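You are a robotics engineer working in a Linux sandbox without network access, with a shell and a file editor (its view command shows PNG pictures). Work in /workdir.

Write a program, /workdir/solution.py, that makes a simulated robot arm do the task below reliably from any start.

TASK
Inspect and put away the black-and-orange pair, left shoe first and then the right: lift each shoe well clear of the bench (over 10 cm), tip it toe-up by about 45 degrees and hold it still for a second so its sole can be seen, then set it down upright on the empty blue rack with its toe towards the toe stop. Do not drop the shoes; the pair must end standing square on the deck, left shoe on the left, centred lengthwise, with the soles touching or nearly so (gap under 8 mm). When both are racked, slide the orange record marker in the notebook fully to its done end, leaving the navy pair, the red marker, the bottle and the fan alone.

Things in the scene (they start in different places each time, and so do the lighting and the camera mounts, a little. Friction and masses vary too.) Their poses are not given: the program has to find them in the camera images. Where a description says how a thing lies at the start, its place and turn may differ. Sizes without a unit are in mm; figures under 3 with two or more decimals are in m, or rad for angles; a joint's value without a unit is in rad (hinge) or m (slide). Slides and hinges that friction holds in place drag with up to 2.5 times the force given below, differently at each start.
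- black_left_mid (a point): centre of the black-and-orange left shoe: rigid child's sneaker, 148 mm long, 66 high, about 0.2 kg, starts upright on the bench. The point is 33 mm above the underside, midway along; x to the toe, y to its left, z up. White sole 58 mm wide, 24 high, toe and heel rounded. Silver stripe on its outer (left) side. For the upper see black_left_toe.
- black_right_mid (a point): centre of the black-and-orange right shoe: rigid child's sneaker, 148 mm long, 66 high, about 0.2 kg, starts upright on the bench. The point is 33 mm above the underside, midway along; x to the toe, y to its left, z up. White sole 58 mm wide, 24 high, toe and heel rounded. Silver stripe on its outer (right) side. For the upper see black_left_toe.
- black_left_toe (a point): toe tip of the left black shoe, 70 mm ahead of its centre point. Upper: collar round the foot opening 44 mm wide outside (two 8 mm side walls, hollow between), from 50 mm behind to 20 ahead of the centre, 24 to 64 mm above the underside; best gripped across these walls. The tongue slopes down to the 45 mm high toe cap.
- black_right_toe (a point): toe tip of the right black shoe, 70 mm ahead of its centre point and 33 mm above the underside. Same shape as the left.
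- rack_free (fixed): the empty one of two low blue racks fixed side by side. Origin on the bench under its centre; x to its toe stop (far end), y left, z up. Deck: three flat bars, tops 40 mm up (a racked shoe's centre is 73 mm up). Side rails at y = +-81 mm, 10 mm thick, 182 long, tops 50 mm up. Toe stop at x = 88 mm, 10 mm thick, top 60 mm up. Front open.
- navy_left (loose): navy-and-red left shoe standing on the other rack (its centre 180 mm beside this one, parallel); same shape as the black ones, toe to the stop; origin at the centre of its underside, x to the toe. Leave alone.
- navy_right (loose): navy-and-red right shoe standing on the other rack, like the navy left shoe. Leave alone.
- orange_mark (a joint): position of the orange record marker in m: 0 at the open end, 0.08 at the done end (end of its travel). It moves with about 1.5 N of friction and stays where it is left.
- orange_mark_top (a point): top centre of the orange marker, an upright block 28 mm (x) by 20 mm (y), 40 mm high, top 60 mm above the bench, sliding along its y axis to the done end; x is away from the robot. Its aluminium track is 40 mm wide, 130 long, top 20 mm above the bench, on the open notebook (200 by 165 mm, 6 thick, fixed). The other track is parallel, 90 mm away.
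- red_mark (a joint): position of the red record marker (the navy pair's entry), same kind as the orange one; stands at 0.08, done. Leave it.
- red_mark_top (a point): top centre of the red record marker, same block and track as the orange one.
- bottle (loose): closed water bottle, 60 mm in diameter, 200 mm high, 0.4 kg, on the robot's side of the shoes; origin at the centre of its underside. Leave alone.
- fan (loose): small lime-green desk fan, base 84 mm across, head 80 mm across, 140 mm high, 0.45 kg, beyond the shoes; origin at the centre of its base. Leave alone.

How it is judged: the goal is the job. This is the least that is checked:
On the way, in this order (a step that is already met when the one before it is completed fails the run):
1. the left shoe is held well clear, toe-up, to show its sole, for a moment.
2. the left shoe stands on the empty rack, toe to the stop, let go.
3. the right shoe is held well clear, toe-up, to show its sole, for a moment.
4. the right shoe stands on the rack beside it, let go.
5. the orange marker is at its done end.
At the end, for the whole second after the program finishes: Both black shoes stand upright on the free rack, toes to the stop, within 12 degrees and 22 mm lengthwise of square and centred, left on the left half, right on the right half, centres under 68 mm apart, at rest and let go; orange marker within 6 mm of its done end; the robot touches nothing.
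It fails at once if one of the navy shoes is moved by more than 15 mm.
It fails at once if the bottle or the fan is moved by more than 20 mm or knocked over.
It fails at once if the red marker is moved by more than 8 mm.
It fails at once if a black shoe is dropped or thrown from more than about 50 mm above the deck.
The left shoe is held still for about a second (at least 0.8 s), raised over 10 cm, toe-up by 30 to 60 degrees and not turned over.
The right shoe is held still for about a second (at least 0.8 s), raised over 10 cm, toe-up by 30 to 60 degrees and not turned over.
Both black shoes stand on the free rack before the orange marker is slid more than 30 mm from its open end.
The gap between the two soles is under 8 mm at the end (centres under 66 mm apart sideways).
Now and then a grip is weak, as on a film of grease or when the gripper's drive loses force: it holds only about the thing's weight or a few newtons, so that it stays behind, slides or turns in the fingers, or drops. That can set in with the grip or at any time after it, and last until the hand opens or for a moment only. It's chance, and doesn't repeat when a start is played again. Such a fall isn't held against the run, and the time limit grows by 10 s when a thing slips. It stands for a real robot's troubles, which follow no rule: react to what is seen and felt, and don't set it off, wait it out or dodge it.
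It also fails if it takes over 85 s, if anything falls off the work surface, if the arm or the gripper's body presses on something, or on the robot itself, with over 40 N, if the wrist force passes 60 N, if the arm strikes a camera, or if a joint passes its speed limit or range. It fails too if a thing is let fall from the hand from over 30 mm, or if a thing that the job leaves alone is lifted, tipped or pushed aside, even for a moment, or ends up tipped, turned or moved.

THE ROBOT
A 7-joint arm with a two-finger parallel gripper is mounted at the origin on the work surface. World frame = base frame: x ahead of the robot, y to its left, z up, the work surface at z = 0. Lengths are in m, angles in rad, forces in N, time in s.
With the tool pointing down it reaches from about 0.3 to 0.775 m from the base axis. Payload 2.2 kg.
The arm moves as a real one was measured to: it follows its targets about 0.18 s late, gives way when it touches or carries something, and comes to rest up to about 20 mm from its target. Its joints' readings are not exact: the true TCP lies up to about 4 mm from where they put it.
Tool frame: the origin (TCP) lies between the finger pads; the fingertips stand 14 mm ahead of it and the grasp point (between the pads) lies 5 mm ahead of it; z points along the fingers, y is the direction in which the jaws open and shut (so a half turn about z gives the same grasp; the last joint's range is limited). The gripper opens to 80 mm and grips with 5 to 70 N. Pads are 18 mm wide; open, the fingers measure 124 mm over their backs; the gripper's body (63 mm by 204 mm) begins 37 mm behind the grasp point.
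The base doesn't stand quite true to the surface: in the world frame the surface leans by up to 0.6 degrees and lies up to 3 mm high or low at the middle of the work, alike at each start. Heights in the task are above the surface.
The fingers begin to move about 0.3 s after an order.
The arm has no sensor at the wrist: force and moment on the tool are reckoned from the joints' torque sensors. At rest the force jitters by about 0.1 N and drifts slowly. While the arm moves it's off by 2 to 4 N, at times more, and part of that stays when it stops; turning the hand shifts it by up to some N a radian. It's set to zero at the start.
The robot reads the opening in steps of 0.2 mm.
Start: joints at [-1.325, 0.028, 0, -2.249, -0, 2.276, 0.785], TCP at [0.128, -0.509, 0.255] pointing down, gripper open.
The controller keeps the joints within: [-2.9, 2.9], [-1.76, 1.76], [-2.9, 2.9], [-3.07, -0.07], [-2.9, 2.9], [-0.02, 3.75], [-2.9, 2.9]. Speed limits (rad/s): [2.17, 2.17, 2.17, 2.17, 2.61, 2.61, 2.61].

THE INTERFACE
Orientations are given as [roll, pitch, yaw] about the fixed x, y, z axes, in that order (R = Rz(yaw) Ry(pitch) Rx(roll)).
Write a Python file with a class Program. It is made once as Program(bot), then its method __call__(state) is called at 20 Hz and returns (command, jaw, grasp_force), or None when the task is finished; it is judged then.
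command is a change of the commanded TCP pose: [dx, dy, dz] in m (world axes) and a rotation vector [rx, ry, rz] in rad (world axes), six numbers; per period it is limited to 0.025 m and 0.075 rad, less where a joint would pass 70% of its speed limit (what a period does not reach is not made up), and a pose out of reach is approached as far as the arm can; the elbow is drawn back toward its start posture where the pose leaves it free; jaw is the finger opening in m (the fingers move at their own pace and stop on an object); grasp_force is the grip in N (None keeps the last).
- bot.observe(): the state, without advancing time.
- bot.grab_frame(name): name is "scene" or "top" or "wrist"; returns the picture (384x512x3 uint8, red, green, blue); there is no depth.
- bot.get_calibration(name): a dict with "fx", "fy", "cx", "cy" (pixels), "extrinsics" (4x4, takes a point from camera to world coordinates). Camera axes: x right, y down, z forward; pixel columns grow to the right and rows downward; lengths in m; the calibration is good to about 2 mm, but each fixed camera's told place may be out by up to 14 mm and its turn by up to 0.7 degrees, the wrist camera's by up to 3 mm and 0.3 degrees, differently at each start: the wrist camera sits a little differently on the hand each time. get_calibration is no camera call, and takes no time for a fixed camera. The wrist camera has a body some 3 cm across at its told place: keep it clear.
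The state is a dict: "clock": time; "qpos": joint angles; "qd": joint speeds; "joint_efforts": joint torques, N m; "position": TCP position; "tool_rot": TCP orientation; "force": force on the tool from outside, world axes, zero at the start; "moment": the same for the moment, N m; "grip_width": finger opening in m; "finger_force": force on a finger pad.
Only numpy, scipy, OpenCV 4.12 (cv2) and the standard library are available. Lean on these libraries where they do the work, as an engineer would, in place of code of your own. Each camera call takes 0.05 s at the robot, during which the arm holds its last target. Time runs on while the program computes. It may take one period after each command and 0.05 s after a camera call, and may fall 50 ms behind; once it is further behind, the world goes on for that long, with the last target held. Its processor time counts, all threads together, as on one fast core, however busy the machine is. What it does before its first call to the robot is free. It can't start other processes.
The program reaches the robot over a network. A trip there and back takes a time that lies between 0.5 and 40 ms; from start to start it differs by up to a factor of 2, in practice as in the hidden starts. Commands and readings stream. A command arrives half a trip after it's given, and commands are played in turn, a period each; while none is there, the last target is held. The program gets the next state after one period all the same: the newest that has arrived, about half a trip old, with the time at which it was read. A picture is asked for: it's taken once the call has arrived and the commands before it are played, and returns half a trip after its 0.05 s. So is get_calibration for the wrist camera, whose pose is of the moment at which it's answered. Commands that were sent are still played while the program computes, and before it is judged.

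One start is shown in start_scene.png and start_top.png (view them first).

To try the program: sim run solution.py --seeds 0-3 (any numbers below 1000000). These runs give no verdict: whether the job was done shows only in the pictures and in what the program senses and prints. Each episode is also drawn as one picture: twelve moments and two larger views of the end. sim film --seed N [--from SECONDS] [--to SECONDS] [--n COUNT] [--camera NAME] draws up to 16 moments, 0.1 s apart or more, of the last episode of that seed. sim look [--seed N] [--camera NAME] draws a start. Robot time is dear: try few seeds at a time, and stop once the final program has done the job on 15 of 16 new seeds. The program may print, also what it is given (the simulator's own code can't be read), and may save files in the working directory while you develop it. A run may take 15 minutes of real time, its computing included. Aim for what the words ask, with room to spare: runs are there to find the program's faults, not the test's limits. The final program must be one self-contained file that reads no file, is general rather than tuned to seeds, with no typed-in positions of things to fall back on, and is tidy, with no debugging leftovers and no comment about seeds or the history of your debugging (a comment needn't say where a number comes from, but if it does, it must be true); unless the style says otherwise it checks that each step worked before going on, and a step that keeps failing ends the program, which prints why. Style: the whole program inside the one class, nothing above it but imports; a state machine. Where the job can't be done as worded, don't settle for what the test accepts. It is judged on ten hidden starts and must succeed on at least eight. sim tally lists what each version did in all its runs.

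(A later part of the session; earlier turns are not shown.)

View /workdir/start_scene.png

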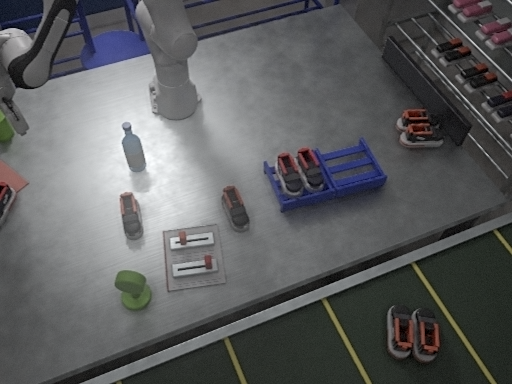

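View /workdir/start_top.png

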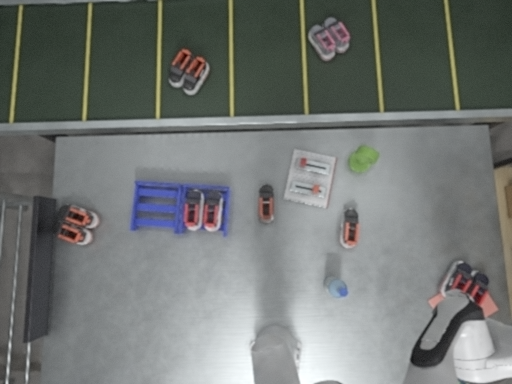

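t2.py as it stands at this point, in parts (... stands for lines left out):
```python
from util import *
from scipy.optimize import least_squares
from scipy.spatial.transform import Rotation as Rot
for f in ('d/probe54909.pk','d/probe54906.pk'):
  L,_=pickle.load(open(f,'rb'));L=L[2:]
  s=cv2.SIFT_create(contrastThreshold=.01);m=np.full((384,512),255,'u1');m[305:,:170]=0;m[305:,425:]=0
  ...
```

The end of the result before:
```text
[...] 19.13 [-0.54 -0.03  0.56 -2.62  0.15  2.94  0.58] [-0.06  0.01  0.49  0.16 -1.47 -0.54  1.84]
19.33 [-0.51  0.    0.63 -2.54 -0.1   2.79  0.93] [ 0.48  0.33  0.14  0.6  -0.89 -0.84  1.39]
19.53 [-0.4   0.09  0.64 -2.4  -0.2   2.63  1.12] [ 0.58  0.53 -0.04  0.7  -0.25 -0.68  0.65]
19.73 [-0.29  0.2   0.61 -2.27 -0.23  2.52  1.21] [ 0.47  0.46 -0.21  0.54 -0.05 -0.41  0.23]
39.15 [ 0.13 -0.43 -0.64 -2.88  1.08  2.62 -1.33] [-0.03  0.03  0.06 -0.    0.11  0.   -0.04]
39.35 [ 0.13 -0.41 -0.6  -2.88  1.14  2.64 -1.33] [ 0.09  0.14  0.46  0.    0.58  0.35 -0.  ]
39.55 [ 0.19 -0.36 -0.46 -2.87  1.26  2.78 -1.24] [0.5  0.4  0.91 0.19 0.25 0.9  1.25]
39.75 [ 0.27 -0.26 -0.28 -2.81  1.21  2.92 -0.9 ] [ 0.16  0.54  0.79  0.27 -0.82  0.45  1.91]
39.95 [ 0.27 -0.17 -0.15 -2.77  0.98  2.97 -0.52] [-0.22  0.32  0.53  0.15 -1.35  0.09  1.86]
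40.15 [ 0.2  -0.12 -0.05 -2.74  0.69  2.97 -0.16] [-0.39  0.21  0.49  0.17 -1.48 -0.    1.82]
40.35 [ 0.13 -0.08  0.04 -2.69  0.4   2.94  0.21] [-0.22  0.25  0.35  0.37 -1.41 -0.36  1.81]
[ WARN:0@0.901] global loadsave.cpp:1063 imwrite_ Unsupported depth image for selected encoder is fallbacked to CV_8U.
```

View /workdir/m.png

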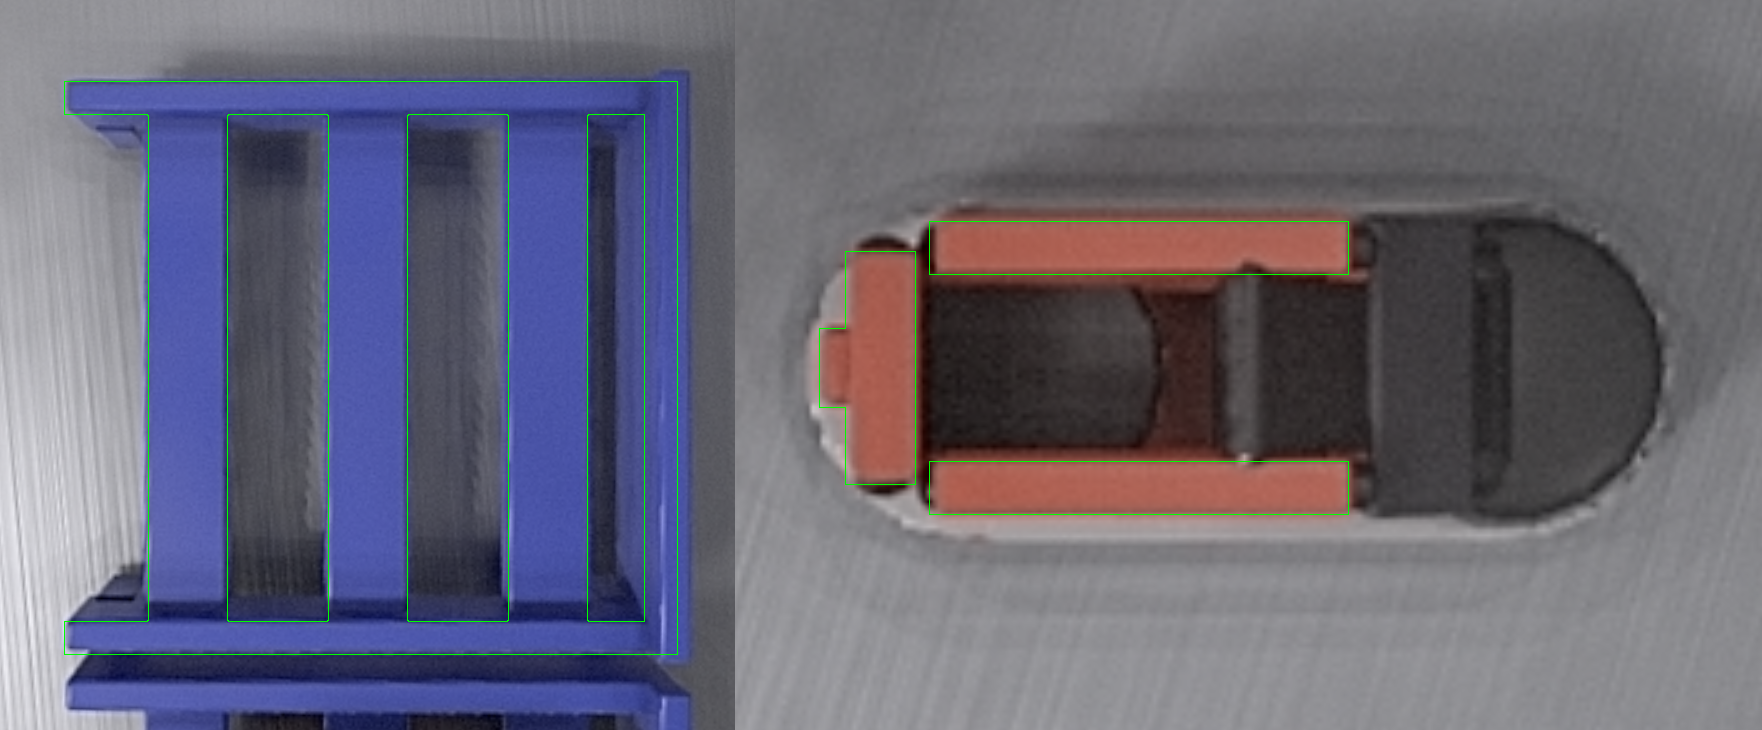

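```bash
cd /workdir; cat > solution.py <<'E'
import cv2
import numpy as np
from scipy.spatial.transform import Rotation


class Program:
    """Inspects and racks the black-and-orange shoes, then slides the orange marker.

    A state machine: each state is a generator method that yields robot commands
    and returns the name of the next state. A slip interrupts any state that holds
    a shoe and leads to `recover`.

    A hand pose is [x, y, z, yaw, tilt, roll]: all angles zero is fingers down with
    the camera ahead, and a positive tilt tips a held shoe toe-up.
    The pose of a thing is [x, y, z, yaw] of the centre of its underside.
    A grasp is the TCP's [x, z, tilt] in the shoe's frame.
    """

    PERIOD = 0.05
    SPEED, CARRY_SPEED, ACCEL, TURN_SPEED, TURN_ACCEL = 0.5, 0.36, 1.4, 1.3, 4.0
    JOINT_SPEED = 0.52 * np.array([2.17, 2.17, 2.17, 2.17, 2.61, 2.61, 2.61])
    JOINT_RANGE = np.array([[-2.9, -1.76, -2.9, -3.07, -2.9, -0.02, -2.9], [2.9, 1.76, 2.9, -0.07, 2.9, 3.75, 2.9]])
    # Modified Denavit-Hartenberg rows (a, d, sine of the twist), and the TCP's distance along the last axis.
    LINKS = [(0, 0.333, 0), (0, 0, -1), (0, 0.316, 1), (0.0825, 0, 1), (-0.0825, 0.384, -1), (0, 0, 1), (0.088, 0, 1)]
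    HAND_LENGTH = 0.2056

    TRAVEL_Z = 0.26             # the fingertips pass above the bottle
    CARRY_Z = 0.13              # underside of a carried shoe
    SHOW_Z = 0.175              # middle of the underside of a shown shoe: its heel stays 12 cm up
    SHOW_TILT = np.radians(45)
    CAMERA_TILT = 0.358         # hand tilt at which the wrist camera looks straight down
    OPEN, GRIP_FORCE = 0.072, 50.0
    FINGERTIP = 0.013           # thickness
    COLLAR_WIDTH, RIM_Z, RIM_TIP, DECK_Z, RAIL_Z = 0.044, 0.066, 0.015, 0.040, 0.050
    # The right shoe is held higher, so that only a thin fingertip goes between the two collars.
    GRIP_Z = {"left": 0.056, "right": 0.063}
    PAIR_SPACING, WIDEST_SPACING = 0.0615, 0.0648
    MAX_TRIES = 4

    # Outlines seen from above, as rectangles (x0, x1, y0, y1) in mm.
    RIM = [(-48, 15, 14, 22), (-48, 15, -22, -14), (-60.5, -50, -17.5, 17.5), (-64.5, -60.5, -6, 6)]
    RACK = [(-66, -42, -81, 81), (-12, 12, -81, 81), (42, 66, -81, 81), (83, 93, -86, 86),
            (-91, 91, 76, 86), (-91, 91, -86, -76)]
    SLOTS = [(-49, -41, -46, 46), (41, 49, -46, 46)]

    class Failure(Exception):
        """A step that cannot be completed; ends the program."""

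    class Slip(Exception):
        """The grip has weakened, or the shoe has moved in it."""

    def __init__(self, bot):
        cv2.setNumThreads(1)
        self.bot = bot
        self.state = bot.observe()
        roll, pitch, yaw = self.state["tool_rot"]
        self.goal = np.r_[self.state["position"], yaw, -pitch, self.wrap(roll - np.pi)]
        self.lag = [self.goal.copy() for _ in range(4)]
        self.trim = np.zeros(6)
        self.jaw = self.OPEN
        self.lens = bot.get_calibration("wrist")
        self.mount = np.linalg.inv(self.tool_frame()) @ self.lens["extrinsics"]
        self.side = "left"
        self.shoes, self.shown, self.tries = {}, set(), {}
        self.holding, self.least_force = False, 0.0
        self.machine = self.run()

    def __call__(self, state):
        self.state = state
        return next(self.machine, None)

    def run(self):
        name = "survey"
        while name != "done":
            self.say(name)
            try:
                name = yield from getattr(self, name)()
            except self.Slip as reason:
                self.say(reason)
                name = "recover"
            except self.Failure as reason:
                self.say(f"giving up: {reason}")
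                return
        self.say("job done")

    def say(self, text):
        print(f"{self.state['clock']:5.1f} s  {text}")

    def retry(self, reason):
        """Counts a failed step, and ends the program if it keeps failing."""
        self.say(reason)
        self.tries[reason] = self.tries.get(reason, 0) + 1
        if self.tries[reason] >= self.MAX_TRIES:
            raise self.Failure(f"{reason}, {self.MAX_TRIES} times")

    # ------------------------------------------------------------------ geometry

    @staticmethod
    def rotation(pose):
        pose = np.asarray(pose)
        return Rotation.from_euler("xyz", np.stack([np.pi + pose[..., 5], -pose[..., 4], pose[..., 3]], -1))

    @staticmethod
    def to_world(thing, local):
        return thing[:3] + np.asarray(local) @ Rotation.from_euler("z", thing[3]).as_matrix().T

    @staticmethod
    def to_local(thing, point):
        return (np.asarray(point)[..., :3] - thing[:3]) @ Rotation.from_euler("z", thing[3]).as_matrix()

    def moved(self, thing, local):
        return np.r_[self.to_world(thing, local), thing[3]]

    def covers(self, thing, points, half_size):
        return (np.abs(self.to_local(thing, points)[..., :2]) < half_size).all(-1)

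    @staticmethod
    def raised(pose, height):
        return np.r_[pose[:2], pose[2] + height, pose[3:]]

    @staticmethod
    def wrap(angle):
        return (angle + np.pi) % (2 * np.pi) - np.pi

    def tool_frame(self):
        frame = np.eye(4)
        frame[:3, :3] = Rotation.from_euler("xyz", self.state["tool_rot"]).as_matrix()
        frame[:3, 3] = self.state["position"]
        return frame

    def holding_pose(self, shoe, grasp, tilt=0.0):
        """Hand pose that holds a shoe at a pose, tipped toe-up by a tilt."""
        offset = Rotation.from_euler("yz", [-tilt, shoe[3]]).apply([grasp[0], 0, grasp[1]])
        return np.r_[shoe[:3] + offset, shoe[3], tilt + grasp[2], 0]

    def held_shoe(self):
        """Pose of the shoe in the hand, taken as level."""
        hand = np.r_[self.state["position"], self.goal[3]]
        return self.moved(hand, [-self.grasp[0], 0, -self.grasp[1]])

    def viewing_pose(self, point, yaw, roll=0.0):
        """Hand pose at travel height with a point in the middle of the wrist picture."""
        tilt = np.interp(np.linalg.norm(point[:2]), [0.36, 0.5], [0, self.CAMERA_TILT])
        pose = np.r_[0, 0, self.TRAVEL_Z, yaw, tilt, roll]
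        turn = self.rotation(pose)
        eye, axis = pose[:3] + turn.apply(self.mount[:3, 3]), turn.apply(self.mount[:3, 2])
        pose[:2] = (point[:3] - eye - axis * (point[2] - eye[2]) / axis[2])[:2]
        return pose

    def jacobian(self, joints):
        frame, frames = np.eye(4), []
        for (a, d, twist), c, s in zip(self.LINKS, np.cos(joints), np.sin(joints)):
            flat = 1 - abs(twist)
            frame = frame @ [[c, -s, 0, a], [s * flat, c * flat, -twist, -d * twist],
                             [s * twist, c * twist, flat, d * flat], [0, 0, 0, 1]]
            frames.append(frame)
        axes, origins = np.array(frames)[:, :3, 2:].transpose(2, 0, 1)
        return np.vstack([np.cross(axes, origins[-1] + self.HAND_LENGTH * axes[-1] - origins).T, axes.T])

    # -------------------------------------------------------------------- motion

    def pace(self, joints, start, target, speed):
        """Duration of a smooth move that keeps hand and joints within their speeds, and the final joints."""
        count = 10
        poses = start + np.outer(1 - np.cos(np.linspace(0, np.pi, count + 1)), target - start) / 2
        turns = self.rotation(poses)
        length, angle = np.linalg.norm((target - start).reshape(2, 3), axis=1)
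        duration = max(np.pi / 2 * max(length / speed, angle / self.TURN_SPEED),
                       np.pi * np.sqrt(max(length / self.ACCEL, angle / self.TURN_ACCEL) / 2))
        for twist in np.hstack([np.diff(poses[:, :3], axis=0), (turns[1:] * turns[:-1].inv()).as_rotvec()]):
            jacobian = self.jacobian(joints)
            change = jacobian.T @ np.linalg.solve(jacobian @ jacobian.T + 1e-4 * np.eye(6), twist)
            duration = max(duration, count * np.abs(change / self.JOINT_SPEED).max())
            joints = joints + change
        return duration, joints

    def step(self, goal, servo=None):
        """One period towards a goal.

        The hand is compared with a model of the arm's lag. With `servo` (a weight for each axis)
        the error is trimmed out; without, the trim fades and only a gross error is made up.
        """
        if self.holding and self.state["grip_width"] < self.COLLAR_WIDTH - 0.006:
            raise self.Slip("the shoe has left the fingers")
        if self.holding and self.state["finger_force"] < self.least_force:
            raise self.Slip("the grip has lost force")
        lag = self.lag
        lag[3] = lag[3] + 0.5 * (lag[2] - lag[3])
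        lag[2] = lag[2] + 0.5 * (lag[1] - lag[2])
        lag[1], lag[0] = self.goal, goal
        actual = Rotation.from_euler("xyz", self.state["tool_rot"])
        error = np.r_[lag[3][:3] - self.state["position"], (self.rotation(lag[3]) * actual.inv()).as_rotvec()]
        slack = np.repeat([0.018, 0.07], 3)
        gross = error - np.clip(error, -slack, slack)
        if servo is None:
            trim, command = -0.1 * self.trim, 0.1 * gross
        else:
            trim, command = 0.14 * np.clip(error, -slack / 2, slack / 2) * np.r_[servo, [max(servo)] * 3], 0
        self.trim += trim
        turn = (self.rotation(goal) * self.rotation(self.goal).inv()).as_rotvec()
        command = command + trim + np.r_[goal[:3] - self.goal[:3], turn]
        self.goal = np.array(goal)
        yield command, self.jaw, self.GRIP_FORCE

    def move(self, target, speed=SPEED, servo=None):
        """Straight move with smooth ends."""
        start = self.goal
        duration, _ = self.pace(self.state["qpos"], start, target, speed)
        for phase in np.linspace(0, np.pi, int(duration / self.PERIOD) + 2)[1:]:
            yield from self.step(start + (target - start) * (1 - np.cos(phase)) / 2, servo)

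    def wait(self, seconds):
        for _ in range(round(seconds / self.PERIOD)):
            yield from self.step(self.goal, (0, 0, 0))

    def settle(self, tolerance, timeout=1.5):
        """Brings the hand to rest within a tolerance of its goal; returns the error that is left."""
        for _ in range(round(timeout / self.PERIOD)):
            yield from self.step(self.goal, (1, 1, 1))
            error = np.linalg.norm(self.goal[:3] - self.state["position"])
            if error < tolerance and np.abs(self.state["qd"]).max() < 0.025:
                break
        return error

    def feel(self, way, reach, speed, limit):
        """Creeps along a direction until something pushes back, then eases off; returns whether it did."""
        way = np.asarray(way, float)
        resting, touched = self.state["force"] @ way, False
        for _ in range(int(reach / speed / self.PERIOD)):
            yield from self.step(self.goal + np.r_[way * speed * self.PERIOD, 0, 0, 0], 1 - np.abs(way))
            touched = resting - self.state["force"] @ way > limit
            if touched:
                break
        overshoot = (self.goal[:3] - self.state["position"]) @ way
        yield from self.move(self.goal - np.r_[way * overshoot, 0, 0, 0], servo=(0, 0, 0))
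        return touched

    def travel(self, target):
        """Takes the empty hand up to travel height and over to a pose."""
        if self.goal[2] < self.TRAVEL_Z - 0.03:
            yield from self.move(np.r_[self.goal[:2], self.TRAVEL_Z, self.goal[3:]])
        yield from self.move(target)

    def look_at(self, thing, local, roll=0.0):
        """A wrist picture, at rest, of a point on a thing."""
        yield from self.travel(self.viewing_pose(self.to_world(thing, local), thing[3], roll))
        yield from self.wait(0.45)
        return self.wrist_view()

    def carry(self, target):
        """Moves the held shoe to a pose, as low as the things on the way allow."""
        obstacles = self.obstacles(self.side)
        ends = min(self.clearance(pose, obstacles, self.grasp) for pose in (self.goal, target))
        if self.clearance(np.linspace(self.goal, target, 16), obstacles, self.grasp) < min(0.025, ends - 0.003):
            for pose in (self.goal, target):
                yield from self.move(np.r_[pose[:2], self.TRAVEL_Z + 0.04, pose[3], self.grasp[2], 0], self.CARRY_SPEED)
        yield from self.move(target, self.CARRY_SPEED)

    def release(self, opening):
        """Opens the fingers and draws them straight up, clear of the shoe."""
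        self.holding, self.jaw = False, opening
        yield from self.wait(0.55 + 8 * (opening - self.COLLAR_WIDTH))
        yield from self.move(np.r_[self.goal[:2], self.TRAVEL_Z, self.goal[3:]], 0.3, (0, 0, 0))
        self.jaw = self.OPEN

    # ----------------------------------------------------------------- clearance

    def obstacles(self, *without):
        """Things as upright rounded boxes: (pose, half length, half width, rounding, height)."""
        things = {"bottle": (self.bottle, 0, 0, 0.030, 0.165), "cap": (self.bottle, 0, 0, 0.017, 0.2),
                  "fan": (self.fan, 0, 0, 0.047, 0.14), "tracks": (self.notebook, 0.059, 0.05, 0, 0.06),
                  "navy pair": (self.navy, 0.066, 0.056, 0, 0.106), "navy rack": (self.navy, 0.093, 0.086, 0, 0.06),
                  "rack": (self.rack, 0.093, 0.086, 0, 0.06)}
        things.update({side: (shoe, 0.045, 0, 0.029, shoe[2] + self.RIM_Z) for side, shoe in self.shoes.items()})
        return [shape for name, shape in things.items() if name not in without]

    def distance(self, points, obstacles):
        """Distance from each point to the nearest obstacle."""
        nearest = np.inf
        for pose, half_x, half_y, rounding, height in obstacles:
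            outside = np.maximum(np.abs(self.to_local(pose, points)[..., :2]) - [half_x, half_y], 0)
            aside, above = np.linalg.norm(outside, axis=-1) - rounding, points[..., 2] - height
            gap = np.hypot(np.maximum(aside, 0), np.maximum(above, 0)) + np.minimum(np.maximum(aside, above), 0)
            nearest = np.minimum(nearest, gap)
        return nearest

    def clearance(self, poses, obstacles, grasp=None):
        """Least distance from hand, camera, wrist and any held shoe to the obstacles."""
        poses = np.atleast_2d(poses)
        balls = [(x, y, z, 0) for x in (-0.0315, 0.0315) for y in np.linspace(-0.102, 0.102, 11)
                 for z in (-0.032, -0.098)]
        balls += [(0, side * (self.jaw / 2 + 0.008), z, 0.011) for side in (-1, 1) for z in (0.003, -0.02)]
        balls += [(0, 0, -0.14, 0.048), (0, 0, -0.2, 0.048), (0.06, 0, -0.135, 0.035), (*self.mount[:3, 3], 0.024)]
        if grasp is not None:
            to_tool = self.rotation([0, 0, 0, 0, grasp[2], 0]).inv()
            balls += [(*to_tool.apply([x - grasp[0], 0, 0.027 - grasp[1]]), 0.032) for x in (-0.045, 0, 0.045)]
        balls = np.array(balls)
        turns = self.rotation(poses).as_matrix()
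        points = poses[:, None, :3] + np.einsum("nij,bj->nbi", turns, balls[:, :3])
        hand = self.distance(points, obstacles) - balls[:, 3]
        axis = turns[:, :, 2]
        across = np.cross(axis, poses[:, :3] * [1, 1, 0])
        across /= np.linalg.norm(across, axis=1, keepdims=True)
        wrist = poses[:, :3] - self.HAND_LENGTH * axis + self.LINKS[-1][0] * np.cross(axis, across)
        wrist = self.distance(np.array([wrist + side * across for side in (-0.06, 0, 0.06)]), obstacles) - 0.055
        return min(hand.min(), wrist.min())

    # -------------------------------------------------------------------- vision

    def wrist_view(self):
        image = self.bot.grab_frame("wrist")
        self.state = self.bot.observe()
        return image.astype(np.float32), dict(self.lens, extrinsics=self.tool_frame() @ self.mount)

    def top_view(self):
        return self.bot.grab_frame("top").astype(np.float32), self.bot.get_calibration("top")

    @staticmethod
    def warmth(image):
        return np.maximum(image[..., 0] - np.maximum(image[..., 1], image[..., 2]), 0)

    @staticmethod
    def blueness(image):
        return np.maximum(image[..., 2] - np.maximum(image[..., 0], image[..., 1]), 0)

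    @staticmethod
    def darkness(image):
        """How much darker than their surroundings narrow things are."""
        return cv2.morphologyEx(np.log(image[..., 0] + 20), cv2.MORPH_BLACKHAT, np.ones((13, 13)))

    def rim_colour(self, image):
        """Orange of the rim's top, without the darker lining below it."""
        warmth = self.warmth(image)
        rim_red = np.percentile(image[..., 0][warmth >= 0.6 * warmth.max()], 60)
        return warmth * np.clip(image[..., 0] / max(rim_red, 1) * 2 - 0.8, 0, 1)

    @staticmethod
    def sample(view, points):
        """The picture's colours at a 2D array of world points (black where unseen)."""
        image, camera = view
        frame = camera["extrinsics"]
        seen = (points - frame[:3, 3]) @ frame[:3, :3]
        pixels = seen[..., :2] / seen[..., 2:] * [camera["fx"], camera["fy"]] + [camera["cx"], camera["cy"]]
        return cv2.remap(image, pixels.astype(np.float32), None, cv2.INTER_LINEAR)

    def plan_view(self, view, thing, height, half_size, step):
        """The picture laid on a level plane over a thing (x along columns), and the plane's points."""
        x, y = np.meshgrid(*(np.arange(-round(half / step), round(half / step) + 1) * step for half in half_size))
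        points = self.to_world(thing, np.dstack([x, y, np.full_like(x, height)]))
        return self.sample(view, points), points

    @staticmethod
    def along_ray(view, point, height):
        """Where the line of sight through a point meets another height."""
        eye = view[1]["extrinsics"][:3, 3]
        return eye + (point - eye) * (height - eye[2]) / (point[2] - eye[2])

    @staticmethod
    def blobs(mask, least):
        """Masks of the connected regions with at least so many pixels, largest first."""
        _, labels, stats, _ = cv2.connectedComponentsWithStats(mask.astype(np.uint8))
        areas = stats[1:, cv2.CC_STAT_AREA]
        return [labels == i + 1 for i in np.argsort(-areas)[:12] if areas[i] >= least]

    @staticmethod
    def draw(outline, half_size, step):
        """An outline drawn on the grid of plan_view, with soft edges."""
        x, y = (np.arange(-round(half / step), round(half / step) + 1) for half in half_size)
        picture = np.zeros((len(y), len(x)), np.float32)
        for x0, x1, y0, y1 in np.array(outline) / 1000 / step:
            cover = np.outer(np.clip(np.minimum(y - y0, y1 - y) + 0.5, 0, 1),
                             np.clip(np.minimum(x - x0, x1 - x) + 0.5, 0, 1))
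            picture = np.minimum(picture + cover.astype(np.float32), 1)
        return picture

    def search(self, view, colour, outline, height, guess, reach, turns, step=0.002, ignore=()):
        """Best match of an outline around a guess, leaving out (pose, half size) areas; returns pose and score."""
        size = np.abs(outline).max() / 1000 + 0.008
        template = self.draw(outline, (size, size), step)
        picture, points = self.plan_view(view, guess, height, (size + reach,) * 2, step)
        picture, half = colour(picture), len(template) // 2
        for thing, half_size in ignore:
            picture[self.covers(thing, points, half_size)] = 0
        best = (guess, -1.0)
        for turn in turns:
            warp = cv2.getRotationMatrix2D((half, half), -np.degrees(turn), 1)
            scores = cv2.matchTemplate(picture, cv2.warpAffine(template, warp, template.shape), cv2.TM_CCOEFF_NORMED)
            _, score, _, (column, row) = cv2.minMaxLoc(scores)
            if score > best[1]:
                best = (np.r_[points[row + half, column + half, :2], guess[2], self.wrap(guess[3] + turn)], score)
        return best

    def refine(self, view, colour, outline, height, pose, step):
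        """Aligns an outline finely; its apparent size gives its height. Returns pose and score."""
        margin = 10
        size = np.abs(outline).reshape(-1, 2, 2).max((0, 2)) / 1000 + 0.006
        template = self.draw(outline, size, step)
        picture = colour(self.plan_view(view, pose, height, size + margin * step, step)[0])
        try:
            score, warp = cv2.findTransformECC(template, picture, np.float32([[1, 0, margin], [0, 1, margin]]),
                                               cv2.MOTION_AFFINE, (3, 30, 1e-4), None, 5)
        except cv2.error:
            return pose, 0.0
        middle = (np.array(template.shape[::-1]) - 1) / 2
        shift = (warp @ np.r_[middle, 1] - middle - margin) * step
        eye = view[1]["extrinsics"][:3, 3]
        point = eye + (self.to_world(pose, [*shift, height]) - eye) / np.sqrt(abs(np.linalg.det(warp[:, :2])))
        return np.r_[point[:2], point[2] - height, pose[3] + np.arctan2(warp[1, 0], warp[0, 0])], score

    def locate_shoe(self, view, guess, reach=0.04, turn=0.3, ignore=()):
        """Pose of the upright shoe near a guess, or None."""
        turns = np.arange(-turn, turn + 0.01, 0.1)
        pose, _ = self.search(view, self.warmth, self.RIM, self.RIM_Z, guess, reach, turns, ignore=ignore)
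        for _ in range(2):
            pose, score = self.refine(view, self.rim_colour, self.RIM, self.RIM_Z, pose, 0.0007)
        return pose if score > 0.8 else None

    def stripe_contrast(self, view, shoe, sign):
        """Brightness where the stripe would be on one side, over that of the wall above it."""
        along, up = np.meshgrid(np.linspace(-0.009, 0.009, 10), np.arange(-0.005, 0.0151, 0.001))
        wall = np.dstack([along - 0.018, np.full_like(along, sign * 0.022), 0.041 - 0.36 * along + up])
        profile = self.sample(view, self.to_world(shoe, wall)).min(-1).mean(1)
        return max(profile[i:i + 5].mean() / (profile[i + 9:i + 13].mean() + 5) for i in range(8))

    def see_grasp(self):
        """The grasp as the wrist camera sees it, or None: the rim's width gives its distance, row by row."""
        image, camera = self.wrist_view()
        warm = cv2.GaussianBlur(self.warmth(image), (0, 0), 1)
        warm[:, :int(camera["cx"]) - 70] = 0
        walls = [blob for blob in self.blobs(warm > max(0.4 * warm[-40:].max(), 20), 150) if blob[-1].any()]
        if not walls:
            return None
        rim = np.any(walls, axis=0)
        left, right = rim.argmax(1) - 0.5, rim.shape[1] - rim[:, ::-1].argmax(1) - 0.5
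        rows = np.flatnonzero(rim.any(1) & (right - left > 120))
        if len(rows) < 16:
            return None
        depth = camera["fx"] * self.COLLAR_WIDTH / (right - left)[rows]
        rays = np.column_stack([((left + right)[rows] / 2 - camera["cx"]) / camera["fx"],
                                (rows - camera["cy"]) / camera["fy"], np.ones(len(rows))])
        line = ((rays * depth[:, None]) @ self.mount[:3, :3].T + self.mount[:3, 3])[:, ::2]
        fit = cv2.fitLine(line[12:].astype(np.float32), cv2.DIST_L1, 0, 1e-5, 1e-4).ravel()
        forward, centre = fit[:2] * np.sign(fit[0]), fit[2:]
        return np.array([self.RIM_TIP - np.median(line[3:8] @ forward),
                         self.RIM_Z - centre @ [forward[1], -forward[0]], np.arctan2(forward[1], forward[0])])

    def locate_markers(self, view):
        """Updates the notebook's pose; returns the orange and the red marker in its frame, or None."""
        turns = np.arange(-0.36, 0.37, 0.012)
        notebook, score = self.search(view, self.darkness, self.SLOTS, 0.02, self.notebook, 0.035, turns, 0.001)
        picture, points = self.plan_view(view, notebook, 0.04, (0.075, 0.07), 0.001)
        warm = cv2.GaussianBlur(self.warmth(picture), (0, 0), 1)
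        blocks = self.blobs(cv2.morphologyEx(np.uint8(warm > 0.35 * warm.max()), cv2.MORPH_OPEN, np.ones((9, 9))), 300)
        if score < 0.35 or len(blocks) < 2:
            return None
        blocks = sorted(blocks[:2], key=lambda blob: np.median((picture[..., 2] - picture[..., 1])[blob] / warm[blob]))
        orange, red = (points[blob].mean(0) for blob in blocks)
        across = (self.to_local(notebook, orange) + self.to_local(notebook, red))[0] / 2
        self.notebook = self.moved(notebook, [across, self.to_local(notebook, red)[1] - 0.04, 0])
        return self.to_local(self.notebook, np.array([orange, red]))

    def read_bench(self, view):
        """Rough poses of everything from the top picture; returns the two shoes, or None."""
        picture, points = self.plan_view(view, np.array([0.5, 0.06, 0, 0]), 0.05, (0.32, 0.56), 0.002)
        blue, warm = (cv2.GaussianBlur(colour(picture), (0, 0), 1) for colour in (self.blueness, self.warmth))
        racks = self.blobs(cv2.morphologyEx(np.uint8(blue > 28), cv2.MORPH_CLOSE, np.ones((5, 5))), 3000)
        if not racks:
            return None
        guess = np.r_[points[racks[0]].mean(0)[:2], 0, 0]
        self.rack, _ = self.search(view, self.blueness, self.RACK, self.RAIL_Z, guess, 0.12, np.arange(-0.5, 0.5, 0.04))
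        self.navy = max((self.moved(self.rack, [0, y, 0]) for y in (-0.18, 0.18)),
                        key=lambda rack: blue[self.covers(rack, points, 0.09)].sum())
        on_racks = self.covers(self.rack, points, 0.108) | self.covers(self.navy, points, 0.108)
        blue[on_racks] = warm[on_racks] = 0

        lime = cv2.GaussianBlur(picture[..., 1] - (picture[..., 0] + picture[..., 2]) / 2, (0, 0), 1)
        caps, fans = self.blobs(blue > 0.65 * blue.max(), 40), self.blobs(lime > 0.45 * lime.max(), 400)
        if not caps or not fans:
            return None
        self.bottle = np.r_[self.along_ray(view, points[caps[0]].mean(0), 0.193)[:2], 0, 0]
        fan, _ = cv2.minEnclosingCircle(points[fans[0]][:, :2].astype(np.float32))
        self.fan = np.r_[self.along_ray(view, np.r_[fan, 0.05], 0.06)[:2], 0, 0]

        matches = []
        for blob in self.blobs(cv2.morphologyEx(np.uint8(warm > 20), cv2.MORPH_CLOSE, np.ones((7, 7))), 350)[:4]:
            guess = np.r_[points[blob].mean(0)[:2], 0, 0]
            matches.append(self.search(view, self.warmth, self.RIM, self.RIM_Z, guess, 0.04,
                                       np.arange(-np.pi, np.pi, 0.1)))
        shoes = [pose for pose, score in sorted(matches, key=lambda match: -match[1])[:2] if score > 0.6]
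        if len(shoes) < 2:
            return None

        for shoe in shoes:
            warm[self.covers(shoe, points, (0.085, 0.04))] = 0
        warm = cv2.GaussianBlur(warm, (0, 0), 4)
        first = points.reshape(-1, 3)[warm.argmax()]
        warm[np.abs(np.linalg.norm(points - first, axis=-1) - 0.112) > 0.025] = 0
        orange, red = sorted([first, points.reshape(-1, 3)[warm.argmax()]], key=lambda marker: marker[1])
        across = red - orange
        yaw = np.arctan2(across[1], across[0]) - np.arctan2(0.07, np.sign(across[0]) * 0.09)
        self.notebook = np.r_[(orange + red)[:2] / 2, 0, yaw]
        return shoes

    # ------------------------------------------------------------------ planning

    def plan_grasp(self, shoe):
        """The grasp, and the pose to come in from, that keep the hand clearest of other things."""
        obstacles, options = self.obstacles(*self.shoes), []
        away = shoe[:2] - self.bottle[:2]
        away *= 0.025 / np.linalg.norm(away) * (np.linalg.norm(away) < 0.17)
        for x, lean in ((-0.008, 0), (-0.002, 0), (-0.016, 0), (-0.008, -0.16), (-0.014, -0.28), (-0.008, 0.16)):
            grasp = np.array([x, self.GRIP_Z[self.side], lean])
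            end = self.holding_pose(shoe, grasp)
            entry = np.r_[end[:2] + away, self.TRAVEL_Z - 0.02, end[3:]]
            room = self.clearance(np.linspace(entry, end, 6), obstacles)
            options.append((min(room, 0.022) - 0.02 * abs(lean) - 0.2 * abs(x + 0.008), room, grasp, entry))
        return max(options, key=lambda option: option[0])[1:]

    def slot(self):
        """Where the present shoe is to stand: the left by the rack's middle, the right beside the left."""
        if self.side == "left":
            return self.moved(self.rack, [0, self.PAIR_SPACING / 2, self.DECK_Z])
        across = self.to_local(self.rack, self.shoes["left"])[1] + self.sight_error - self.PAIR_SPACING
        return self.moved(self.rack, [0, across, self.DECK_Z])

    def spots(self, height, yaws):
        """Poses all over the bench within easy reach, and how much free bench lies around each."""
        x, y, yaw = (axis.ravel() for axis in np.meshgrid(np.arange(0.2, 0.68, 0.02), np.arange(-0.42, 0.5, 0.02), yaws))
        poses = np.column_stack([x, y, np.full(x.size, height), yaw])[np.abs(np.hypot(x, y) - 0.52) < 0.16]
        notebook = (self.notebook, 0.1, 0.083, 0, 0.006)
        return poses, self.distance(poses[:, :3] * [1, 1, 0], self.obstacles(self.side) + [notebook])

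    def plan_show(self, start):
        """A place over open bench, on the way to the rack, where the arm can easily tip the shoe."""
        obstacles = self.obstacles(self.side)
        end = self.raised(self.holding_pose(self.slot(), self.grasp), self.CARRY_Z - self.DECK_Z)
        spots, room = self.spots(self.SHOW_Z, end[3] + np.array([-0.9, -0.45, 0, 0.45, 0.9]))
        wrist = spots[:, :2] - 0.21 * np.column_stack([np.cos(spots[:, 3]), np.sin(spots[:, 3])])
        seconds = sum(np.maximum(np.linalg.norm(spots[:, :2] - pose[:2], axis=1) / self.CARRY_SPEED,
                                 np.abs(spots[:, 3] - pose[3]) / self.TURN_SPEED) for pose in (start, end)) * np.pi / 2
        risk = 30 * np.maximum(0.13 - room, 0) + 20 * np.maximum(0.33 - np.linalg.norm(wrist, axis=1), 0)
        options = []
        for index in np.argsort(seconds + risk)[:240:4]:
            pose = self.holding_pose(spots[index], self.grasp, self.SHOW_TILT)
            if self.clearance(pose, obstacles, self.grasp) < 0.035:
                continue
            there, joints = self.pace(self.state["qpos"], start, pose, self.CARRY_SPEED)
            onward, _ = self.pace(joints, pose, end, self.CARRY_SPEED)
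            if np.abs(joints - np.clip(joints, *(self.JOINT_RANGE + [[0.12], [-0.12]]))).max() > 0:
                continue
            detours = sum(self.clearance(np.linspace(pose, other, 12)[:-1], obstacles, self.grasp) < 0.025
                          for other in (start, end))
            options.append((there + onward + risk[index] + 2.5 * detours, pose))
            if len(options) == 12:
                break
        if not options:
            raise self.Failure("no room to show the shoe")
        return min(options, key=lambda option: option[0])[1]

    def plan_push(self, marker):
        """Starting pose for the closed fingers behind the marker, clearest of other things along the push."""
        obstacles, options = self.obstacles("tracks"), []
        way = np.r_[self.to_world(self.notebook, [0, 1, 0]) - self.notebook[:3], 0, 0, 0]
        for turn, tilt in ((np.pi / 2, 0), (np.pi / 2, -0.25), (-np.pi / 2, 0), (-np.pi / 2, 0.25), (0, 0)):
            behind = self.to_world(self.notebook, [marker[0], marker[1] - 0.032, 0.05])
            start = np.r_[behind, self.notebook[3] + turn, tilt, 0]
            path = [self.raised(start, 0.08), start, start + way * (0.055 - marker[1])]
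            options.append((min(self.clearance(path, obstacles), 0.035) - 0.001 * len(options), start))
        return *max(options, key=lambda option: option[0]), way[:3]

    # -------------------------------------------------------------------- states

    def survey(self):
        self.unnamed = self.read_bench(self.top_view())
        if self.unnamed is None:
            self.retry("the top camera does not show everything")
            yield from self.wait(0.2)
            return "survey"
        self.unnamed.sort(key=lambda shoe: np.linalg.norm(shoe[:2] - self.goal[:2]))
        return "tell_apart"

    def tell_apart(self):
        """Looks at the shoes from the side until a stripe shows; it marks the outer side."""
        for index, sign in ((0, 1), (0, -1), (1, -1), (1, 1)):
            shoe = self.unnamed[index]
            view = yield from self.look_at(shoe, [-0.015, 0, 0.05], -sign * 0.45)
            seen = self.locate_shoe(view, shoe)
            if seen is None:
                continue
            top_camera_error = seen[:2] - shoe[:2]
            for thing in (*self.unnamed, self.bottle, self.fan, self.notebook, self.rack, self.navy):
                thing[:2] += top_camera_error
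            if self.stripe_contrast(view, seen, sign) > 1.5:
                names = ("left", "right") if sign > 0 else ("right", "left")
                self.shoes = dict(zip(names, (seen, self.unnamed[1 - index])))
                return "find_bottle"
        self.retry("no stripe is seen")
        return "tell_apart"

    def find_bottle(self):
        """Takes a close look at the bottle if the hand will have to work next to it."""
        if min(np.linalg.norm(shoe[:2] - self.bottle[:2]) for shoe in self.shoes.values()) < 0.18:
            view = yield from self.look_at(self.bottle, [0, 0, 0.2])
            picture, points = self.plan_view(view, self.bottle, 0.195, (0.05, 0.05), 0.001)
            blue = cv2.GaussianBlur(self.blueness(picture), (0, 0), 2)
            caps = self.blobs(blue > max(0.7 * blue.max(), 30), 300)
            if not caps:
                self.retry("the bottle's cap is not seen")
                return "find_bottle"
            self.bottle[:2] = points[caps[0]].mean(0)[:2]
        return "find_rack"

    def find_rack(self):
        view = yield from self.look_at(self.rack, [-0.02, 0, self.DECK_Z])
        turns = np.arange(-0.12, 0.13, 0.04)
        pose, _ = self.search(view, self.blueness, self.RACK, self.RAIL_Z, self.rack, 0.04, turns)
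        pose, score = self.refine(view, self.blueness, self.RACK, self.RAIL_Z, pose, 0.0015)
        if score < 0.7:
            self.retry("the rack is not seen clearly")
            return "find_rack"
        self.navy = self.moved(pose, self.to_local(self.rack, self.navy))
        self.rack = pose
        return "find_shoe"

    def find_shoe(self):
        shoe = self.shoes[self.side]
        view = yield from self.look_at(shoe, [-0.02, 0, self.RIM_Z])
        seen = self.locate_shoe(view, shoe)
        if seen is None:
            self.retry(f"the {self.side} shoe is not where it was")
            return "search_shoe"
        self.shoes[self.side] = seen
        return "grip"

    def search_shoe(self):
        """Looks for a fallen shoe around the place where it was last known."""
        last = np.r_[self.shoes[self.side][:2], 0, 0]
        ignore = [(self.navy, 0.085)]
        ignore += [(self.moved(shoe, [-0.025, 0, 0]), (0.045, 0.028))
                   for side, shoe in self.shoes.items() if side != self.side]
        for offset in ((0, 0), (0, 0.14), (0.1, 0), (0, -0.14), (-0.08, 0)):
            centre = self.moved(last, [*offset, 0])
            view = yield from self.look_at(centre, [0, 0, self.RIM_Z])
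            for level in (0, self.DECK_Z):
                seen = self.locate_shoe(view, self.raised(centre, level), 0.12, np.pi, ignore)
                if seen is not None:
                    self.shoes[self.side] = seen
                    return "find_shoe"
        raise self.Failure(f"the {self.side} shoe is not found upright")

    def grip(self):
        shoe = self.shoes[self.side]
        gap = min(self.distance(self.to_world(shoe, [0, y, 0.05]), self.obstacles(self.side, "rack", "navy rack"))
                  for y in (-0.015, 0.015))
        self.jaw = np.clip(self.COLLAR_WIDTH + gap - self.FINGERTIP, self.COLLAR_WIDTH + 0.005, self.OPEN)
        room, self.grasp, entry = self.plan_grasp(shoe)
        if room < 0:
            raise self.Failure(f"no room for the hand at the {self.side} shoe")
        end = self.holding_pose(shoe, self.grasp)
        yield from self.move(entry)
        if self.jaw < self.OPEN:
            yield from self.move(self.raised(end, 0.035), 0.3)
            yield from self.settle(0.0015)
            yield from self.move(end, 0.06, (1, 1, 0))
        else:
            yield from self.move(end, 0.3 if room > 0.02 else 0.16, (1, 1, 0))
        if (yield from self.settle(0.002, 1.2)) > 0.007:
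            self.retry("the fingers do not get round the collar")
            return "find_shoe"

        self.lifted = end + (entry - end) * (self.CARRY_Z - shoe[2]) / (entry - end)[2]
        self.jaw = 0.0
        yield from self.wait(self.PERIOD)
        closing = self.state["clock"]
        if self.side not in self.shown:
            self.show_pose = self.plan_show(self.lifted)
        while self.state["finger_force"] < 0.8 * self.GRIP_FORCE and self.state["clock"] < closing + 1.3:
            yield from self.wait(self.PERIOD)
        yield from self.wait(0.1)
        seen = self.see_grasp()
        if seen is None or abs(self.state["grip_width"] - self.COLLAR_WIDTH) > 0.004:
            self.retry("the collar is not between the fingers")
            yield from self.release(self.OPEN)
            return "find_shoe"
        self.grasp_seen = seen
        self.holding, self.least_force = True, 0.5 * self.GRIP_FORCE
        return "lift"

    def check_grip(self):
        """Raises Slip unless the shoe still sits in the fingers as it was gripped."""
        seen = self.see_grasp()
        if seen is None or (np.abs(seen - self.grasp_seen) > [0.004, 0.003, 0.09]).any():
            raise self.Slip("the shoe has moved in the fingers")

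    def lift(self):
        yield from self.move(self.lifted, 0.25)
        self.check_grip()
        return "place" if self.side in self.shown else "show"

    def show(self):
        yield from self.carry(self.show_pose)
        yield from self.wait(0.45)
        self.check_grip()
        yield from self.wait(1.1)
        self.check_grip()
        tilt = np.arcsin(self.tool_frame()[2, 0]) - self.grasp[2]
        if abs(tilt - self.SHOW_TILT) > 0.14 or self.state["position"][2] < self.show_pose[2] - 0.018:
            self.retry("the arm does not reach the showing pose")
            yield from self.settle(0.004)
            return "show"
        self.shown.add(self.side)
        return "place"

    def place(self):
        end = self.holding_pose(self.slot(), self.grasp)
        yield from self.carry(self.raised(end, self.CARRY_Z - self.DECK_Z))
        yield from self.wait(0.2)
        self.check_grip()
        self.least_force = 0.0
        if (yield from self.settle(0.004, 0.8)) > 0.01:
            self.retry("the arm does not reach the rack")
            return "place"
        yield from self.move(self.raised(end, 0.02), 0.12, (1, 1, 0))
        if not (yield from self.feel([0, 0, -1], 0.06, 0.03, 4.5)):
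            self.retry("the deck is not felt")
        self.shoes[self.side] = self.held_shoe()
        yield from self.release(self.COLLAR_WIDTH + (0.012 if self.side == "left" else 0.004))
        return "check_rack"

    def check_rack(self):
        """Checks that the shoes put down so far stand square, centred and close together."""
        view = yield from self.look_at(self.rack, [-0.02, 0, self.DECK_Z + self.RIM_Z])
        for side in ("left", "right")[:1 + (self.side == "right")]:
            put, seen = self.shoes[side], self.locate_shoe(view, self.shoes[side], 0.024)
            if seen is None:
                self.side = side
                self.retry(f"the {side} shoe is not seen on the rack")
                return "search_shoe"
            self.shoes[side] = seen
            along, across, up = self.to_local(self.rack, seen)
            if self.side == "left":
                self.sight_error = np.clip(self.to_local(self.rack, put)[1] - across, -0.005, 0.005)
            if side == "left":
                beside = 0.02 < across < 0.043
            else:
                beside = self.to_local(self.rack, self.shoes["left"])[1] - across < self.WIDEST_SPACING
            square = abs(along) < 0.013 and abs(self.wrap(seen[3] - self.rack[3])) < 0.1
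            if not (beside and square and abs(up - self.DECK_Z) < 0.012):
                self.side = side
                self.retry(f"the {side} shoe does not stand right")
                return "grip"
        if self.side == "right":
            return "find_marker"
        self.side = "right"
        return "check_rack" if self.covers(self.rack, self.shoes["right"], 0.08) else "find_shoe"

    def recover(self):
        """After a slip: looks for the shoe if it is gone, else puts it down for a fresh grip."""
        self.holding = False
        self.retry(f"the {self.side} shoe has slipped")
        self.shoes[self.side] = self.held_shoe()
        if self.state["grip_width"] < self.COLLAR_WIDTH - 0.006:
            self.jaw = self.OPEN
            return "search_shoe"
        seen = self.see_grasp()
        if seen is not None:
            self.grasp = self.grasp + seen - self.grasp_seen
            self.grasp[2] = np.clip(self.grasp[2], -0.5, 0.5)
        self.holding, self.least_force = True, 0.0
        yield from self.wait(self.PERIOD)
        return "set_down"

    def set_down(self):
        """Stands the shoe on the nearest free place, and lets go."""
        here, obstacles = self.held_shoe(), self.obstacles(self.side)
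        if self.side in self.shown and np.linalg.norm((here - self.slot())[:2]) < 0.06:
            spot = self.slot()
        else:
            spots, room = self.spots(0.0, [here[3]])
            order = np.argsort(np.linalg.norm(spots[:, :2] - here[:2], axis=1) + 5 * np.maximum(0.085 - room, 0))
            spot = next((spot for spot in spots[order]
                         if self.clearance(self.holding_pose(spot, self.grasp), obstacles) > 0.025), None)
            if spot is None:
                raise self.Failure("no room to put the shoe down")
        end = self.holding_pose(spot, self.grasp)
        yield from self.carry(self.raised(end, self.CARRY_Z - spot[2]))
        yield from self.move(self.raised(end, 0.03), 0.2)
        yield from self.wait(0.2)
        yield from self.feel([0, 0, -1], 0.075, 0.05, 5)
        self.shoes[self.side] = spot
        yield from self.release(self.COLLAR_WIDTH + 0.008)
        return "find_shoe"

    def find_marker(self):
        """Finds the markers; the job is done once the orange one is level with the red one."""
        view = yield from self.look_at(self.notebook, [0, 0, 0.04])
        markers = self.locate_markers(view)
        if markers is None:
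            self.retry("the markers are not seen")
            return "find_marker"
        self.marker, red = markers
        if red[1] - self.marker[1] < 0.0035:
            return "done"
        return "slide_marker"

    def slide_marker(self):
        if self.marker[1] > 0:
            self.retry("the orange marker is short of its done end")
        self.jaw = 0.0
        room, start, way = self.plan_push(self.marker)
        if room < 0:
            raise self.Failure("no room for the hand at the orange marker")
        yield from self.travel(self.raised(start, 0.13))
        yield from self.move(start, 0.2, (1, 1, 0))
        yield from self.settle(0.003, 0.8)
        if not (yield from self.feel(way, 0.1 - self.marker[1], 0.06, 11)):
            self.retry("the end of the track is not felt")
        yield from self.move(self.goal - np.r_[way * 0.018, 0, 0, 0])
        yield from self.wait(0.15)
        return "find_marker"
E
cat > t5.py <<'E'
from util import *
import time,sys
from solution import Program
L=load('16138_431');W=[r for r in L if r[0]=='wrist'];P=Program.__new__(Program);P.state=W[0][1]
P.mount=np.linalg.inv(P.tool_frame())@W[0][3]['extrinsics']
for w in W:
    P.wrist_view=lambda:(w[2].astype('f4'),w[3]);t=time.time();print(round(w[1]['clock'],1),P.see_grasp(),round(time.time()-t,3))
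for w in W[-2:]:
    P.notebook=np.array([.6,0,0,0.1]);t=time.time();print(P.locate_markers((w[2].astype('f4'),w[3])),P.notebook,time.time()-t)
np.save('mount.npy',P.mount)
E
python3 t5.py
cat > t6.py <<'E'
from util import *
import time,glob
from solution import Program
A,_=pickle.load(open('d/probe54909.pk','rb'))
P=Program.__new__(Program);P.mount=np.load('mount.npy');cv2.setNumThreads(1)
q0=A[0][3]['qpos'];g0=np.r_[A[0][3]['position'],-1.325,0,0]
for f in sorted(glob.glob('looks/top*.png')):
    S=P.read_bench((cv2.imread(f)[:,:,::-1].astype('f4'),A[0][2]))
    if S is None: print(f,'FAIL');continue
    S.sort(key=lambda s:s[1]);P.shoes=dict(left=S[0],right=S[1]);P.sight_error=0;o=f[9:-4]
    for P.side in('left','right'):
        P.jaw=.072;sh=P.shoes[P.side];room,P.grasp,en=P.plan_grasp(sh);end=P.holding_pose(sh,P.grasp)
        q=q0
        W=np.linspace(g0,end,5)
        for a,b in zip(W,W[1:]):q=P.pace(q,a,b,1)[1]
        P.state={'qpos':q};P.jaw=0;t=time.time();li=P.raised(end,.13);sp=P.plan_show(li);t=time.time()-t
        T,q2=P.pace(q,li,sp,.36);e=P.raised(P.holding_pose(P.slot(),P.grasp),.09);T2=P.pace(q2,sp,e,.36)[0]
        ob=P.obstacles(P.side)
        o+=f" | {room*1e3:.0f} {P.grasp[::2]} show{sp[[0,1,3]].round(2)} T{T:.1f}+{T2:.1f} q4 {q2[3]:.2f} q6 {q2[5]:.2f} free{P.distance(sp[:3]*[1,1,0],ob)*1e3:.0f} path{P.clearance(np.linspace(li,sp,16),ob,P.grasp)*1e3:.0f},{P.clearance(np.linspace(e,sp,16),ob,P.grasp)*1e3:.0f} cpu{t:.2f}"
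        P.shoes[P.side]=P.slot()
    r=[P.plan_push(np.array([x,-.04]))for x in(-.045,.045)]
    print(o,'| push',[(round(a[0]*1e3),round(a[1][3]-P.notebook[3],1).item(),a[1][4].item()) for a in r])
E
python3 t6.py
```

```text
2.3 None 0.012
3.8 None 0.005
6.2 None 0.002
8.9 None 0.003
13.3 [-0.0055  0.0536 -0.0217] 0.005
14.1 [-0.005   0.0533  0.0072] 0.004
16.4 [ 0.0445  0.073  -1.0545] 0.004
17.6 [ 0.0445  0.073  -1.0545] 0.004
20.1 [-0.0057  0.0542 -0.0437] 0.004
24.3 [ 0.0455  0.0727 -1.0413] 0.004
25.1 [ 0.0444  0.0724 -1.0407] 0.004
28.3 None 0.003
30.4 None 0.003
34.9 [ 0.0393  0.0785 -1.1635] 0.004
35.6 [-0.0122  0.0527 -0.0179] 0.004
37.8 [ 0.0402  0.0788 -1.1651] 0.005
39.0 [ 0.0403  0.0789 -1.1718] 0.005
40.7 [-0.0125  0.0525 -0.0241] 0.004
44.9 [ 0.0383  0.0783 -1.1529] 0.004
45.7 [-0.0177  0.0364 -0.0178] 0.004
49.0 None 0.003
50.5 None 0.003
59.8 None 0.003
[[ 0.0464 -0.0251  0.04  ]
 [-0.0464  0.04    0.04  ]] [ 0.6037 -0.0114  0.     -0.056 ] 0.17335152626037598
[[ 0.0468  0.0404  0.04  ]
 [-0.0468  0.04    0.04  ]] [ 0.603  -0.0124  0.     -0.068 ] 0.1575016975402832
10 | 55 [-0.008  0.   ] show[ 0.44 -0.34  0.35] T1.7+7.5 q4 -2.42 q6 3.13 free158 path64,33 cpu0.22 | 22 [-0.008  0.   ] show[ 0.39 -0.08  0.8 ] T2.7+6.9 q4 -2.90 q6 3.33 free85 path46,28 cpu0.34 | push [(35, 1.6, 0.0), (35, 1.6, 0.0)]
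11 | 26 [-0.008  0.   ] show[0.61 0.19 0.8 ] T1.8+4.9 q4 -2.23 q6 3.53 free149 path35,64 cpu0.42 | 19 [-0.008 -0.16 ] show[0.57 0.22 0.8 ] T1.8+1.4 q4 -2.25 q6 3.42 free103 path44,28 cpu0.59 | push [(35, 1.6, 0.0), (35, 1.6, 0.0)]
12 | 25 [-0.008  0.   ] show[ 0.45 -0.38 -0.1 ] T1.3+8.3 q4 -2.34 q6 3.57 free159 path56,18 cpu0.46 | 44 [-0.008  0.   ] show[ 0.45 -0.2   0.35] T1.7+7.7 q4 -2.61 q6 3.55 free86 path52,18 cpu0.53 | push [(35, 1.6, 0.0), (33, -1.6, 0.0)]
13 | 40 [-0.008  0.   ] show[ 0.51 -0.34 -0.06] T1.2+9.6 q4 -2.30 q6 3.54 free158 path55,50 cpu0.26 | 48 [-0.008  0.   ] show[ 0.56  0.06 -0.51] T7.9+6.5 q4 -2.49 q6 3.62 free59 path86,28 cpu0.43 | push [(28, 0.0, 0.0), (20, 1.6, -0.25)]
14 | 26 [-0.008  0.   ] show[ 0.41  0.07 -0.88] T8.0+6.5 q4 -2.92 q6 3.41 free119 path18,28 cpu0.47 | 43 [-0.008  0.   ] show[ 0.45 -0.02 -0.88] T8.1+8.3 q4 -2.87 q6 3.56 free152 path60,18 cpu0.44 | push [(35, 1.6, 0.0), (35, 1.6, 0.0)]
15 | 47 [-0.008  0.   ] show[ 0.46 -0.35  0.31] T1.5+6.2 q4 -2.34 q6 3.11 free138 path62,18 cpu0.22 | 62 [-0.008  0.   ] show[ 0.39 -0.18  0.31] T2.1+5.5 q4 -2.85 q6 3.62 free95 path53,18 cpu0.16 | push [(35, 1.6, 0.0), (35, 1.6, 0.0)]
16 | 45 [-0.008 -0.16 ] show[ 0.48 -0.38 -0.47] T1.2+3.2 q4 -2.33 q6 3.51 free169 path41,58 cpu0.27 | 35 [-0.008  0.   ] show[ 0.33  0.3  -0.02] T12.5+8.0 q4 -2.93 q6 3.31 free162 path80,23 cpu0.56 | push [(35, 1.6, 0.0), (35, 1.6, 0.0)]
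Traceback (most recent call last):
  File "/workdir/t6.py", line 16, in <module>
    P.state={'qpos':q};P.jaw=0;t=time.time();li=P.raised(end,.13);sp=P.plan_show(li);t=time.time()-t
                                                                     ~~~~~~~~~~~^^^^
  File "/workdir/solution.py", line 557, in plan_show
    raise self.Failure("no room to show the shoe")
solution.Program.Failure: no room to show the shoe
```

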